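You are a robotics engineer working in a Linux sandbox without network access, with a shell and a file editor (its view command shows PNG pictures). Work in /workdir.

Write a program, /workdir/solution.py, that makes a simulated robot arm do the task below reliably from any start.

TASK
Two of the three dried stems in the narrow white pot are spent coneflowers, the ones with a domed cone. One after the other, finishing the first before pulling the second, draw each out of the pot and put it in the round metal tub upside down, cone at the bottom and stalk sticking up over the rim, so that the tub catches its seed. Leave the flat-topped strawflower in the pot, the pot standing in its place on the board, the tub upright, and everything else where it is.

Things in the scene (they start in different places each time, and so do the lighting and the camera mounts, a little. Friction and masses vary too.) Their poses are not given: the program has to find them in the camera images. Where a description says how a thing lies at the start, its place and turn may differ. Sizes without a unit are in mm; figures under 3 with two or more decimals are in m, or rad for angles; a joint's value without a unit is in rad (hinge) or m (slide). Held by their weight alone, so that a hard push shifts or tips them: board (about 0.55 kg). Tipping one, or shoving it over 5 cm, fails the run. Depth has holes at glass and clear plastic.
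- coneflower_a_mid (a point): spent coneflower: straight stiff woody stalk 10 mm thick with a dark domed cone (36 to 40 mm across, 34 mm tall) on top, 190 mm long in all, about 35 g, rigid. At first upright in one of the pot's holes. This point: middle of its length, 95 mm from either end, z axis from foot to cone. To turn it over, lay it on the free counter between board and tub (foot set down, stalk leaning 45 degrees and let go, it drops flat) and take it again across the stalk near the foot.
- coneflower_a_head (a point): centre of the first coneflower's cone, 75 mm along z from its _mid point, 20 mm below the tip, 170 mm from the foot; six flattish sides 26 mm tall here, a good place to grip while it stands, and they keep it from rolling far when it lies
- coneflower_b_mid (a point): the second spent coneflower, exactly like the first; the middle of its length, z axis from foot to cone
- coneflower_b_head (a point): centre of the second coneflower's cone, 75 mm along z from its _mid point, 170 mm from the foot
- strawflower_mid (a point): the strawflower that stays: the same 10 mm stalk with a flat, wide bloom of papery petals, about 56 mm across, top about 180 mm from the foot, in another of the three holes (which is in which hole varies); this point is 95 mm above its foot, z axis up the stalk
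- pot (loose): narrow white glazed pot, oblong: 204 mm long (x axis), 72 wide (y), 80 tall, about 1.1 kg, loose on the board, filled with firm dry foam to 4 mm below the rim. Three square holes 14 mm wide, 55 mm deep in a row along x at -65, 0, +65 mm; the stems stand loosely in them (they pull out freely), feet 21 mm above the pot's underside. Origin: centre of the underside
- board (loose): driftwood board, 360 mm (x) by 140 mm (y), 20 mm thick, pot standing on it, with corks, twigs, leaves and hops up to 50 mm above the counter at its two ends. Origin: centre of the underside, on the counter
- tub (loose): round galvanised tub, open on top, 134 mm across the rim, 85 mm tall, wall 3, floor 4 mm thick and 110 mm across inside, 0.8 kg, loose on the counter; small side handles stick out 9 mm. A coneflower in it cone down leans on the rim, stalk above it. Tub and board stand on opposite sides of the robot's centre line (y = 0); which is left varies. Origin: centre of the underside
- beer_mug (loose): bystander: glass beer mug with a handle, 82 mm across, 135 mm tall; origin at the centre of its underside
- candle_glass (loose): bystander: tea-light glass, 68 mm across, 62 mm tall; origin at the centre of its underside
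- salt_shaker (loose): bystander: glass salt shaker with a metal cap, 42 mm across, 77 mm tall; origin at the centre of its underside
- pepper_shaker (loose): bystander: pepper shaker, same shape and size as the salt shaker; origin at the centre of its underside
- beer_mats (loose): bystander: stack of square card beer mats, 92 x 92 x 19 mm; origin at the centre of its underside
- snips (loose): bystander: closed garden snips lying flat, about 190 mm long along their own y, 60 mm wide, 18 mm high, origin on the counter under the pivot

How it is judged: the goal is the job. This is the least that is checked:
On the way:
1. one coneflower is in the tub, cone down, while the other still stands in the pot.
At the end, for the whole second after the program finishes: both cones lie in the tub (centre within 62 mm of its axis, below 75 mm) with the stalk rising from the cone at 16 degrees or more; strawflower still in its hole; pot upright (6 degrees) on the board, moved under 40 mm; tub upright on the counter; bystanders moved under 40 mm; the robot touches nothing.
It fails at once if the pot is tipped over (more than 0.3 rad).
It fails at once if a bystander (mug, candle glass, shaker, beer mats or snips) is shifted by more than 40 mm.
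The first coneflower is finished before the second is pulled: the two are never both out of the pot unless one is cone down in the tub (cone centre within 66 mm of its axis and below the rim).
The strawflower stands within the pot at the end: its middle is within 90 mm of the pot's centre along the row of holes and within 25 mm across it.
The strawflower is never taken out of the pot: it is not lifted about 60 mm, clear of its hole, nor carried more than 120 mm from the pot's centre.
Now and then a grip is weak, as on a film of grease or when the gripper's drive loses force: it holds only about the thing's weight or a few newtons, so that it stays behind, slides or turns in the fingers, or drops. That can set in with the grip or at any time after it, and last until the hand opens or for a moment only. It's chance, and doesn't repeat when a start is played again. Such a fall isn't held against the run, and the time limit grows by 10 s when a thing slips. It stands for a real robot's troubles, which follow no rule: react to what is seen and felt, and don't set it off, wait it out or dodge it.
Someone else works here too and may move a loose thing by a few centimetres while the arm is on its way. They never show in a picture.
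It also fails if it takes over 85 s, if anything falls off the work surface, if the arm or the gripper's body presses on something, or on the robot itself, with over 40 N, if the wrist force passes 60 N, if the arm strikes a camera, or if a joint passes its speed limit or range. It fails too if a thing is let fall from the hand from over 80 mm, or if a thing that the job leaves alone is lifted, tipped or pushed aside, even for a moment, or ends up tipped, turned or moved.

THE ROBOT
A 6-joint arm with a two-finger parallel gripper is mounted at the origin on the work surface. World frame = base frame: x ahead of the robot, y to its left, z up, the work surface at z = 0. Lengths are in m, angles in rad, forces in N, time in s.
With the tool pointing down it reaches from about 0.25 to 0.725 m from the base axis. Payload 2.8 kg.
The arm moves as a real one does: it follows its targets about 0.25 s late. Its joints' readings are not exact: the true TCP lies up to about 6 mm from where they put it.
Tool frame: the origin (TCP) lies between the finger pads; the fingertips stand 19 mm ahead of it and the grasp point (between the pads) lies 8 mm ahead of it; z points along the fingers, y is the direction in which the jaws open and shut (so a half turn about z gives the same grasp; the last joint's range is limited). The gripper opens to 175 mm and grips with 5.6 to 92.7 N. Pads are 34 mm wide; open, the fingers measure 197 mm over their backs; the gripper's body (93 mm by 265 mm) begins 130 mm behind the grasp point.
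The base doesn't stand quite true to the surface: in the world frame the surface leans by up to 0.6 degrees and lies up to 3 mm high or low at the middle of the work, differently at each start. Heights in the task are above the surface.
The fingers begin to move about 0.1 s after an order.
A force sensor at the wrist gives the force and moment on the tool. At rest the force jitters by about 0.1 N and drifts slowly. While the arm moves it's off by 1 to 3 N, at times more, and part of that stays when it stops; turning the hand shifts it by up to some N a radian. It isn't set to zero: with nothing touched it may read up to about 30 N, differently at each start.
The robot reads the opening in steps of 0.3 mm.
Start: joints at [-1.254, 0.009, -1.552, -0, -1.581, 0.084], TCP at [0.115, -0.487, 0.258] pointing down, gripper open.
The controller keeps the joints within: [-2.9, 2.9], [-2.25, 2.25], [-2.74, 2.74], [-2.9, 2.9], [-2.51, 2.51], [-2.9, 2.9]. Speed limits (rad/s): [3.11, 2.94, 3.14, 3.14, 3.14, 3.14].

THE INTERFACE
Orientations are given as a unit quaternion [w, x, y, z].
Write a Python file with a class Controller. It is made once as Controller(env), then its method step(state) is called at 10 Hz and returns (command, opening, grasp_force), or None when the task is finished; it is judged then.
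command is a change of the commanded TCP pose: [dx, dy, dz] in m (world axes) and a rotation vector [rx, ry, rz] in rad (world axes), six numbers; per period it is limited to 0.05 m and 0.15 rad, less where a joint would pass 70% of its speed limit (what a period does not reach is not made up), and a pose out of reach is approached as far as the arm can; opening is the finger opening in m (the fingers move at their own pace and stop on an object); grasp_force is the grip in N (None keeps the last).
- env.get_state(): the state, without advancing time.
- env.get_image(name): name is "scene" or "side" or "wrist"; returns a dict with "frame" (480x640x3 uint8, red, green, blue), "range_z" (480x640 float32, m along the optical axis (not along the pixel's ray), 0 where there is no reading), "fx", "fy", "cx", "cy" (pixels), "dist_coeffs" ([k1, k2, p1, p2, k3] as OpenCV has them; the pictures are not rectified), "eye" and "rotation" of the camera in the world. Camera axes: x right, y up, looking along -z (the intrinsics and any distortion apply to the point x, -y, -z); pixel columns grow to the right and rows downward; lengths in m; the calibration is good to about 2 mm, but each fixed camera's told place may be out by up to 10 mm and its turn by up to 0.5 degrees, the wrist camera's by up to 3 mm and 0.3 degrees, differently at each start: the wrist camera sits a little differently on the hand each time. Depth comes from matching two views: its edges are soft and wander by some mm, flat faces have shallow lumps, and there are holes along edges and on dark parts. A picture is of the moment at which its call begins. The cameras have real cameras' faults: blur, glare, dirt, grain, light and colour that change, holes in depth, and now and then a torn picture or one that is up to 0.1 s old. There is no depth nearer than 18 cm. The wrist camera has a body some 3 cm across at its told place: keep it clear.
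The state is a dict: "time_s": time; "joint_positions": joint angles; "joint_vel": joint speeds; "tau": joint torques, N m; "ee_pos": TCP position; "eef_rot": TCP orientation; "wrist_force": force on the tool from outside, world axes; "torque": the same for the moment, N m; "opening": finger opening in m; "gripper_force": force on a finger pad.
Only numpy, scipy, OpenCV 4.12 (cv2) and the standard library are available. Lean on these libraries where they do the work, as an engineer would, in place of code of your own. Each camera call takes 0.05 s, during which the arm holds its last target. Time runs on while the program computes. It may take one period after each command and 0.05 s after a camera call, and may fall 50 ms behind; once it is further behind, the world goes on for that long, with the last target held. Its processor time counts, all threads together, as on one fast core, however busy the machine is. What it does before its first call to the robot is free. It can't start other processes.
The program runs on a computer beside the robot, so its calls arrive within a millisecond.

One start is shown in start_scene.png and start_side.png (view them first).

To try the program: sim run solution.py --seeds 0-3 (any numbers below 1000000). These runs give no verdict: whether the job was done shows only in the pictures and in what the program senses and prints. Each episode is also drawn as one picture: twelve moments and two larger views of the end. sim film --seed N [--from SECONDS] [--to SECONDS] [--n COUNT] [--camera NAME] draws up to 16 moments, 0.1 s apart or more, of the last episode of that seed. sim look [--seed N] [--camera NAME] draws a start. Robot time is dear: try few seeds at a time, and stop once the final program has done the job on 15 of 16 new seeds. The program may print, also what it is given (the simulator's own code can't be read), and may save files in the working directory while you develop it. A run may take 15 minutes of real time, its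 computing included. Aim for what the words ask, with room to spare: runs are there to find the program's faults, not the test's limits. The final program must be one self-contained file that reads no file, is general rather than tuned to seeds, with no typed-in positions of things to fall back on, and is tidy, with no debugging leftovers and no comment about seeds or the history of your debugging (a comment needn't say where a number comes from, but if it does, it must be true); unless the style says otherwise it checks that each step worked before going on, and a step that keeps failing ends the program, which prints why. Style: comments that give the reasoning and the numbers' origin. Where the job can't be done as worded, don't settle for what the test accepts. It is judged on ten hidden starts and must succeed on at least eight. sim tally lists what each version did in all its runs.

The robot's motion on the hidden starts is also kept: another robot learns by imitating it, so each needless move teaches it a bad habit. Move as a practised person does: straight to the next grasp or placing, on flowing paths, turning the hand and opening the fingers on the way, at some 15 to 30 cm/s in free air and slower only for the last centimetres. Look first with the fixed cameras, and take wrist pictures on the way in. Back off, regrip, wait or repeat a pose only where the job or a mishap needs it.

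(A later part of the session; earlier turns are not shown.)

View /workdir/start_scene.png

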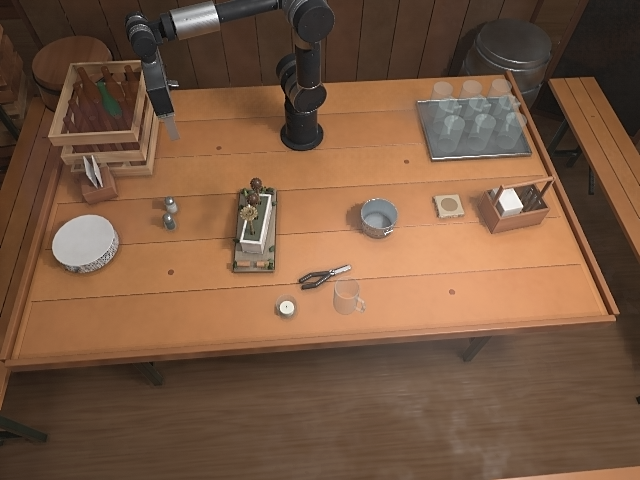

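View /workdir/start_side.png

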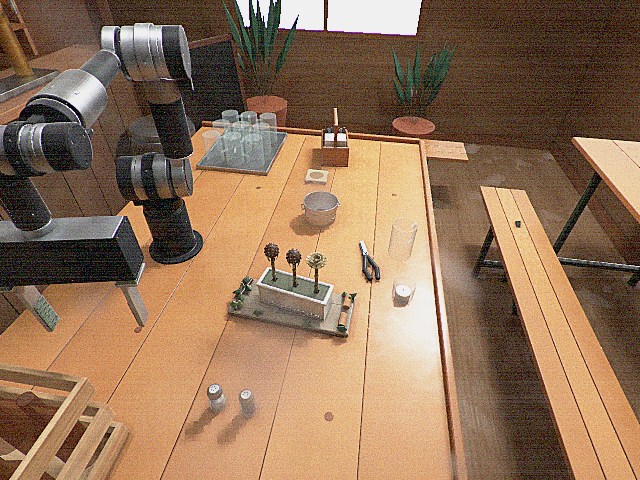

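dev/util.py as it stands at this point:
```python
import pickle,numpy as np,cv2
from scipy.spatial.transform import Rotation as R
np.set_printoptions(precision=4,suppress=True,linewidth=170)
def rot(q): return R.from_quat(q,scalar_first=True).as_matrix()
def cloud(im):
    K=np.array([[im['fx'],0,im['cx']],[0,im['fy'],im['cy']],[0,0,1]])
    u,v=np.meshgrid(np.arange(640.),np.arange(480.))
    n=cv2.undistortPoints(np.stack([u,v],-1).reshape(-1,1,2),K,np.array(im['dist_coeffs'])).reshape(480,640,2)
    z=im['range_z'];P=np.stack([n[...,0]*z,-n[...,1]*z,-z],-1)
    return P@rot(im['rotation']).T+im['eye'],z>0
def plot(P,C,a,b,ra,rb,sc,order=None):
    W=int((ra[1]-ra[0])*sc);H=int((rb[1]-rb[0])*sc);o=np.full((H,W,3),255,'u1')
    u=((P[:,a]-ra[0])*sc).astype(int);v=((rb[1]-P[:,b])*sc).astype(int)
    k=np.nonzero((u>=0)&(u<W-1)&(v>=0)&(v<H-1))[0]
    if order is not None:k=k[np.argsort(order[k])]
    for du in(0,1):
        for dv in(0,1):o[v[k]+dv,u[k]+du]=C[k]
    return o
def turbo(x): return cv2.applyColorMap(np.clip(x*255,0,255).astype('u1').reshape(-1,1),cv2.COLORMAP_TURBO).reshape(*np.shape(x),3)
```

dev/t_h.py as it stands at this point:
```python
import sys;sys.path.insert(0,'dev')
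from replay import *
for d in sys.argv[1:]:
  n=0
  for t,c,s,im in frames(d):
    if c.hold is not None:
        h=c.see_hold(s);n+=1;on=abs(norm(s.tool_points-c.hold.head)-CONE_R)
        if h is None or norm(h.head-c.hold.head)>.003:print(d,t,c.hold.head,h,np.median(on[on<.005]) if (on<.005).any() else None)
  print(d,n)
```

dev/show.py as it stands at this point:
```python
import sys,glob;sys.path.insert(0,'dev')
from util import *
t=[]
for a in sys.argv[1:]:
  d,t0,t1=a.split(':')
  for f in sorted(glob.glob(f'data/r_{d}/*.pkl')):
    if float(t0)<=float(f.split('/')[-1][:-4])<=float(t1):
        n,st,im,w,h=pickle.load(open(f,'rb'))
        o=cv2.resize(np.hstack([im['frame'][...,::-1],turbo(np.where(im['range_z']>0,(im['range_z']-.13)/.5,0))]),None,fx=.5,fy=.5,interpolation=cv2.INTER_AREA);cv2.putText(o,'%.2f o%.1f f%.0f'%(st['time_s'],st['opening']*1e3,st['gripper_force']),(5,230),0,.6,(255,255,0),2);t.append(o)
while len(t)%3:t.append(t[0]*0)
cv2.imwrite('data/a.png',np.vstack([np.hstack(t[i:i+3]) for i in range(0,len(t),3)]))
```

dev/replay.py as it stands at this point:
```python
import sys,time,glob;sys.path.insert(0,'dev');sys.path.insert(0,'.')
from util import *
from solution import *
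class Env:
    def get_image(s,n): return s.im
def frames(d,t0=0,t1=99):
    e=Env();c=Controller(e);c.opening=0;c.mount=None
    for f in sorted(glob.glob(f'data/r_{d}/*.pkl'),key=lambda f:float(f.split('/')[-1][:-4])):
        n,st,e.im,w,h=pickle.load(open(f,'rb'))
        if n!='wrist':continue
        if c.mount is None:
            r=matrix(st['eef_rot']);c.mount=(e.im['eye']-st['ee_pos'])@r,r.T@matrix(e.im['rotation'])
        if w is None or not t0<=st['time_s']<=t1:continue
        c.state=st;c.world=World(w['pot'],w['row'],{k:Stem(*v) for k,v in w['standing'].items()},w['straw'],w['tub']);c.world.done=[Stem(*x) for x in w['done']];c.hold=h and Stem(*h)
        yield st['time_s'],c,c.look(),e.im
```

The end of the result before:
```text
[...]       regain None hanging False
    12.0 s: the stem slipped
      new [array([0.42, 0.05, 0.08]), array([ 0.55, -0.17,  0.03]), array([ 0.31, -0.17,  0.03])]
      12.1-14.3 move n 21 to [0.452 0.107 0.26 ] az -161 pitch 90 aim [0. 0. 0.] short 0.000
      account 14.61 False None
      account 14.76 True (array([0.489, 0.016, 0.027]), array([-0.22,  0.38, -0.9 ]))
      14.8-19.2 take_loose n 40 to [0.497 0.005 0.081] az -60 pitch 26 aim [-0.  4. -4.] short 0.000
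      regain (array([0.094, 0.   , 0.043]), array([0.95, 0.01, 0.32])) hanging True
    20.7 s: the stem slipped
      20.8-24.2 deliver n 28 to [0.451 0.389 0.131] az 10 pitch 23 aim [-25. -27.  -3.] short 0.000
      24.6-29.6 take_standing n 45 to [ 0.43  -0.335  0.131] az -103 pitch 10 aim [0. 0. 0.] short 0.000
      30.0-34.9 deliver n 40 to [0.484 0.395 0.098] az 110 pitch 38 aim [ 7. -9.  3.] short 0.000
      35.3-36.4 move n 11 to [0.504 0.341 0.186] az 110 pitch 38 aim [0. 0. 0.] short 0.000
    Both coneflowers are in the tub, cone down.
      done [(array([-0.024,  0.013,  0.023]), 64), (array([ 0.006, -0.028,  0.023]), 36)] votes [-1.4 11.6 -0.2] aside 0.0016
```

```bash
cd /workdir; cat > dev/fl.py <<'E'
import sys;sys.path.insert(0,'dev')
from util import *
L=pickle.load(open(f'data/r_{sys.argv[1]}/log','rb'));F=np.array([s['wrist_force'] for s,_,_ in L])
from scipy.ndimage import median_filter
D=F-median_filter(F,(31,1),mode='nearest')
for (s,p,r),d in zip(L,D):
    if np.linalg.norm(d)>6:print(round(s['time_s'],2),d.round(1),s['ee_pos'].round(3),p.round(3),round(s['opening'],4),round(s['gripper_force']))
E
python3 dev/fl.py 0.6569; echo; python3 dev/fl.py 0.6748; python3 dev/t_h.py 0.6569 | tail -32; python3 dev/show.py 0.6569:23:23.4 0.6569:26.5:29.5 0.6569:42:43 0.6569:50.3:52.2
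```

View /workdir/data/a.png

```text
51.59 [-7.9  3.3 12. ] [0.457 0.41  0.168] [0.457 0.41  0.17 ] 0.0094 20
51.69 [-4.1  0.6  6.4] [0.456 0.411 0.158] [0.457 0.41  0.17 ] 0.0097 20
53.59 [0.6 4.  6.1] [0.467 0.411 0.12 ] [0.469 0.41  0.097] 0.0094 20
53.79 [-0.6 -2.2  8.6] [0.468 0.41  0.105] [0.469 0.41  0.095] 0.0094 25
53.89 [-4.2 -3.5 29. ] [0.468 0.412 0.104] [0.469 0.41  0.095] 0.0094 33
53.99 [-4.8 -4.4 35.5] [0.468 0.412 0.104] [0.469 0.41  0.095] 0.0094 34
54.09 [-5.  -5.  37.3] [0.469 0.412 0.103] [0.469 0.41  0.095] 0.0094 36
54.19 [-5.2 -4.7 38.4] [0.469 0.412 0.103] [0.469 0.41  0.095] 0.0094 36
54.29 [-5.1 -4.5 38.7] [0.469 0.412 0.103] [0.469 0.41  0.095] 0.0094 36
54.39 [-5.2 -4.3 39.1] [0.469 0.413 0.103] [0.469 0.41  0.095] 0.0094 36

10.91 [ 1.6  1.1 15.8] [0.479 0.021 0.061] [0.48  0.022 0.055] 0.01 13
11.01 [ 1.6  0.4 18.5] [0.479 0.021 0.061] [0.48  0.022 0.055] 0.01 14
11.11 [ 2.   0.3 21.3] [0.479 0.021 0.061] [0.48  0.022 0.055] 0.01 15
11.21 [ 2.5  0.1 21.9] [0.479 0.021 0.061] [0.48  0.022 0.055] 0.01 16
11.31 [ 2.5  0.1 22.5] [0.479 0.021 0.061] [0.48  0.022 0.055] 0.01 16
11.41 [ 2.3 -1.1 20.1] [0.479 0.021 0.061] [0.48  0.022 0.055] 0.0123 15
11.51 [ 2.1 -1.2 19.8] [0.479 0.021 0.061] [0.48  0.022 0.055] 0.0126 15
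11.61 [ 2.2 -1.2 19.7] [0.479 0.021 0.061] [0.48  0.022 0.055] 0.0126 15
11.71 [ 2.  -1.2 19.7] [0.479 0.021 0.061] [0.48  0.022 0.055] 0.0126 15
11.81 [ 2.1 -1.3 19.9] [0.479 0.021 0.061] [0.48  0.022 0.055] 0.0126 15
11.91 [ 2.2 -1.3 19.7] [0.479 0.021 0.061] [0.48  0.022 0.055] 0.0126 15
12.01 [ 2.2 -1.2 19.7] [0.479 0.021 0.061] [0.48  0.022 0.055] 0.0126 15
12.11 [ 2.2 -1.4 19.8] [0.479 0.021 0.061] [0.481 0.021 0.058] 0.0126 15
12.31 [ 2.1 -1.3 19.9] [0.479 0.021 0.061] [0.483 0.019 0.066] 0.0126 15
12.41 [ 1.7 -1.1 19.3] [0.479 0.021 0.061] [0.487 0.015 0.079] 0.0126 15
0.6569 6.1083 [ 0.0781 -0.0004 -0.0198] Stem(head=array([ 0.0818, -0.0008,  0.0011]), axis=array([ 0.9948, -0.0076, -0.1014])) 0.0022219699198927564
0.6569 6.4583 [ 0.0781 -0.0004 -0.0198] None None
0.6569 6.6083 [ 0.0781 -0.0004 -0.0198] None None
0.6569 6.7583 [ 0.0781 -0.0004 -0.0198] Stem(head=array([ 0.0093, -0.0024,  0.1219]), axis=array([ 0.1065, -0.0028,  0.9943])) None
0.6569 6.9083 [ 0.0781 -0.0004 -0.0198] Stem(head=array([ 0.0683, -0.0019,  0.0959]), axis=array([ 0.6477, -0.0054,  0.7619])) None
0.6569 7.0583 [ 0.0781 -0.0004 -0.0198] None None
0.6569 7.2083 [ 0.0781 -0.0004 -0.0198] None None
0.6569 7.3583 [ 0.0781 -0.0004 -0.0198] None None
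0.6569 7.5083 [ 0.0781 -0.0004 -0.0198] None None
0.6569 27.9333 [ 0.14   -0.      0.0053] Stem(head=array([ 0.1349, -0.0005,  0.0067]), axis=array([ 0.9999, -0.0037, -0.0095])) 0.0011943979938583878
0.6569 29.1833 [ 0.1365 -0.0002  0.007 ] Stem(head=array([-0.0215,  0.    ,  0.0301]), axis=array([-0.9746,  0.    ,  0.2241])) 0.001004730901047069
0.6569 29.6833 [ 0.1365 -0.0002  0.007 ] Stem(head=array([-0.0432,  0.    ,  0.0104]), axis=array([-0.9998, -0.    ,  0.0175])) 0.000817797378714253
0.6569 29.9833 [ 0.1365 -0.0002  0.007 ] Stem(head=array([-0.0232,  0.    ,  0.0227]), axis=array([-0.985 ,  0.    ,  0.1724])) 0.0009550649929696356
0.6569 30.2833 [ 0.1365 -0.0002  0.007 ] Stem(head=array([-0.0237,  0.    ,  0.018 ]), axis=array([-0.9882,  0.    ,  0.1531])) 0.000890205526922018
0.6569 30.4333 [ 0.1365 -0.0002  0.007 ] Stem(head=array([-0.023,  0.   ,  0.023]), axis=array([-0.985 , -0.    ,  0.1723])) 0.0009162383757427561
0.6569 38.7417 [ 0.0603 -0.0004  0.013 ] Stem(head=array([ 0.0604, -0.0008,  0.0198]), axis=array([ 0.9813, -0.0133,  0.1922])) 0.0028478933064709534
0.6569 63
```

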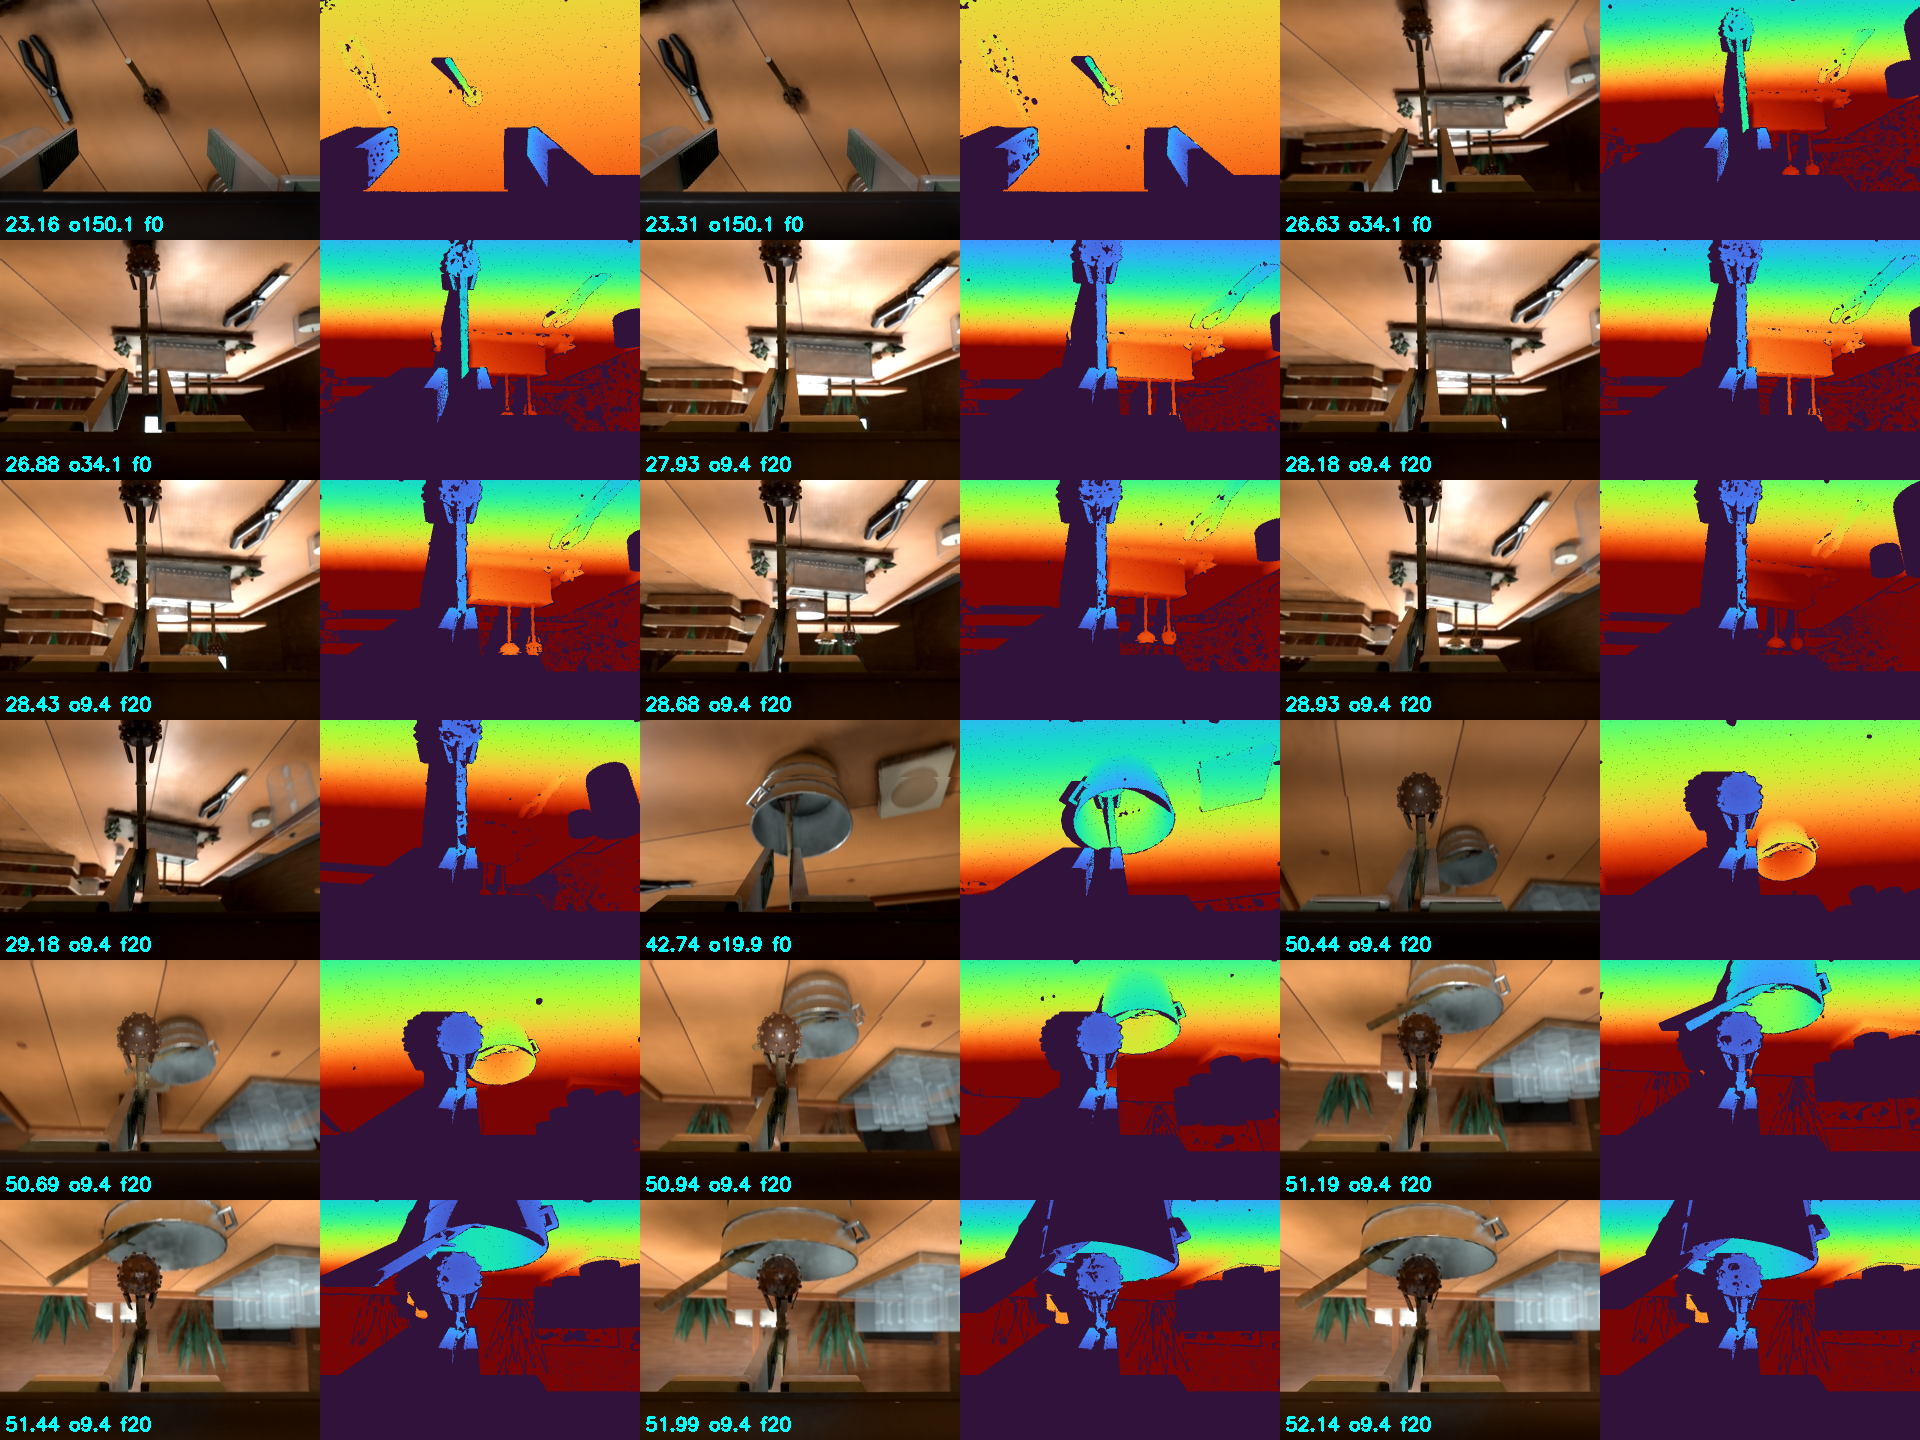

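```bash
cd /workdir; cat > dev/t_t.py <<'E'
import sys;sys.path.insert(0,'dev')
from replay import *
for t,c,s,im in frames(sys.argv[1],float(sys.argv[2]),float(sys.argv[3])):
    tb=find_tub(s.points,c.world.tub);p=s.points if c.hold is None else s.points[c.hold.distance(s.tool_points)>.012]
    print('%.2f'%t,c.world.tub,tb,[(x.head.round(3),x.at(.17).round(3)) for x in find_in_tub(p,s.eye,c.world.tub if tb is None else tb,False)],'| model',[x.at(.17).round(3) for x in c.world.done],'cone',c.hold and c.hold.to_world(s.pos,s.rot).head.round(3))
E
python3 dev/t_t.py 0.6569 39.5 56
```

```text
39.74 [0.4372 0.4007 0.0022] None [] | model [] cone [0.457 0.266 0.136]
39.99 [0.4372 0.4007 0.0022] [0.4336 0.4008 0.006 ] [] | model [] cone [0.44  0.299 0.145]
40.24 [0.4372 0.4007 0.0022] [0.4326 0.4003 0.0053] [] | model [] cone [0.426 0.328 0.153]
40.49 [0.434  0.4007 0.0054] [0.4327 0.3997 0.0049] [] | model [] cone [0.417 0.35  0.153]
40.74 [0.4329 0.4007 0.0054] [0.4324 0.3994 0.0046] [] | model [] cone [0.409 0.38  0.142]
40.99 [0.4328 0.4001 0.0049] [0.4322 0.3993 0.0043] [] | model [] cone [0.406 0.387 0.104]
42.74 [0.4325 0.3999 0.0046] [0.4319 0.3999 0.0044] [(array([-0.043, -0.008,  0.023]), array([ 0.099, -0.038,  0.112]))] | model [array([ 0.078, -0.031,  0.162])] cone None
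44.39 [0.432  0.4003 0.0044] None [] | model [array([ 0.099, -0.038,  0.112])] cone None
44.64 [0.432  0.4003 0.0044] None [] | model [array([ 0.099, -0.038,  0.112])] cone None
44.89 [0.432  0.4003 0.0044] None [] | model [array([ 0.099, -0.038,  0.112])] cone None
45.14 [0.432  0.4003 0.0044] None [] | model [array([ 0.099, -0.038,  0.112])] cone None
45.39 [0.432  0.4003 0.0044] None [] | model [array([ 0.099, -0.038,  0.112])] cone None
45.64 [0.432  0.4003 0.0044] None [] | model [array([ 0.099, -0.038,  0.112])] cone None
45.89 [0.432  0.4003 0.0044] None [] | model [array([ 0.099, -0.038,  0.112])] cone None
46.14 [0.432  0.4003 0.0044] None [] | model [array([ 0.099, -0.038,  0.112])] cone None
46.39 [0.432  0.4003 0.0044] None [] | model [array([ 0.099, -0.038,  0.112])] cone None
47.44 [0.432  0.4003 0.0044] None [] | model [array([ 0.099, -0.038,  0.112])] cone [ 0.62  -0.28   0.219]
47.69 [0.432  0.4003 0.0044] None [] | model [array([ 0.099, -0.038,  0.112])] cone [ 0.621 -0.281  0.23 ]
47.94 [0.432  0.4003 0.0044] None [] | model [array([ 0.099, -0.038,  0.112])] cone [ 0.62  -0.282  0.259]
48.19 [0.432  0.4003 0.0044] None [] | model [array([ 0.099, -0.038,  0.112])] cone [ 0.617 -0.274  0.294]
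48.44 [0.432  0.4003 0.0044] None [] | model [array([ 0.099, -0.038,  0.112])] cone [ 0.622 -0.239  0.311]
48.69 [0.432  0.4003 0.0044] None [] | model [array([ 0.099, -0.038,  0.112])] cone [ 0.626 -0.197  0.312]
48.94 [0.432  0.4003 0.0044] None [] | model [array([ 0.099, -0.038,  0.112])] cone [ 0.628 -0.154  0.306]
49.19 [0.432  0.4003 0.0044] None [] | model [array([ 0.099, -0.038,  0.112])] cone [ 0.627 -0.105  0.296]
49.44 [0.432  0.4003 0.0044] None [] | model [array([ 0.099, -0.038,  0.112])] cone [ 0.622 -0.057  0.282]
49.69 [0.432  0.4003 0.0044] None [] | model [array([ 0.099, -0.038,  0.112])] cone [ 0.613 -0.006  0.267]
49.94 [0.432  0.4003 0.0044] None [] | model [array([ 0.099, -0.038,  0.112])] cone [0.599 0.047 0.252]
50.19 [0.432  0.4003 0.0044] [0.4414 0.3967 0.0025] [(array([-0.034, -0.013,  0.023]), array([ 0.099, -0.034,  0.127]))] | model [array([ 0.099, -0.038,  0.112])] cone [0.582 0.102 0.234]
50.44 [0.432  0.4003 0.0044] [0.4405 0.3954 0.0026] [(array([-0.031, -0.013,  0.023]), array([ 0.099, -0.034,  0.13 ]))] | model [array([ 0.099, -0.038,  0.112])] cone [0.56  0.159 0.214]
50.69 [0.4401 0.3966 0.0026] [0.44   0.3946 0.0038] [(array([-0.033, -0.011,  0.023]), array([ 0.1  , -0.035,  0.126]))] | model [array([ 0.099, -0.038,  0.112])] cone [0.536 0.217 0.194]
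50.94 [0.4401 0.3953 0.0026] [0.4396 0.3943 0.0022] [] | model [array([ 0.099, -0.038,  0.112])] cone [0.513 0.274 0.175]
51.19 [0.4395 0.3945 0.0026] [0.4389 0.3936 0.0019] [(array([-0.028, -0.013,  0.027]), array([ 0.105, -0.034,  0.131]))] | model [array([ 0.099, -0.038,  0.112])] cone [0.491 0.321 0.157]
51.44 [0.4391 0.3942 0.0022] [0.4383 0.3928 0.0014] [(array([-0.034, -0.011,  0.023]), array([ 0.099, -0.032,  0.126]))] | model [array([ 0.099, -0.038,  0.112])] cone [0.467 0.366 0.122]
51.99 [0.4385 0.3935 0.0019] [0.4547 0.3847 0.0014] [(array([-0.027, -0.016,  0.023]), array([ 0.102, -0.025,  0.134]))] | model [array([ 0.099, -0.038,  0.112])] cone [0.465 0.373 0.1  ]
52.14 [0.4385 0.3935 0.0019] [0.4546 0.3846 0.0018] [(array([-0.029, -0.013,  0.023]), array([ 0.102, -0.027,  0.13 ]))] | model [array([ 0.099, -0.038,  0.112])] cone [0.465 0.372 0.102]
52.49 [0.4385 0.3935 0.0019] [0.4545 0.3847 0.0014] [(array([-0.027, -0.015,  0.023]), array([ 0.102, -0.026,  0.133]))] | model [array([ 0.099, -0.038,  0.112])] cone [0.464 0.37  0.105]
52.74 [0.4385 0.3935 0.0019] [0.4544 0.3846 0.0016] [(array([-0.032, -0.01 ,  0.023]), array([ 0.101, -0.029,  0.128]))] | model [array([ 0.099, -0.038,  0.112])] cone [0.464 0.37  0.116]
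52.99 [0.454  0.3846 0.0016] [0.4546 0.3846 0.0018] [(array([-0.029, -0.013,  0.023]), array([ 0.102, -0.028,  0.13 ])), (array([-0.04 ,  0.001,  0.023]), array([ 0.091, -0.024,  0.128]))] | model [array([ 0.099, -0.038,  0.112])] cone [0.465 0.37  0.126]
53.24 [0.4541 0.3845 0.0016] [0.4549 0.3852 0.0021] [(array([-0.011, -0.02 ,  0.023]), array([ 0.108, -0.026,  0.145]))] | model [array([ 0.099, -0.038,  0.112])] cone [0.473 0.367 0.097]
55.59 [0.4541 0.3845 0.0018] [0.4757 0.3644 0.0025] [(array([-0.021, -0.027,  0.028]), array([ 0.109, -0.03 ,  0.138])), (array([-0.01 ,  0.025,  0.023]), array([-0.003,  0.101,  0.175]))] | model [array([ 0.099, -0.038,  0.112]), array([0.004, 0.092, 0.156])] cone None
```

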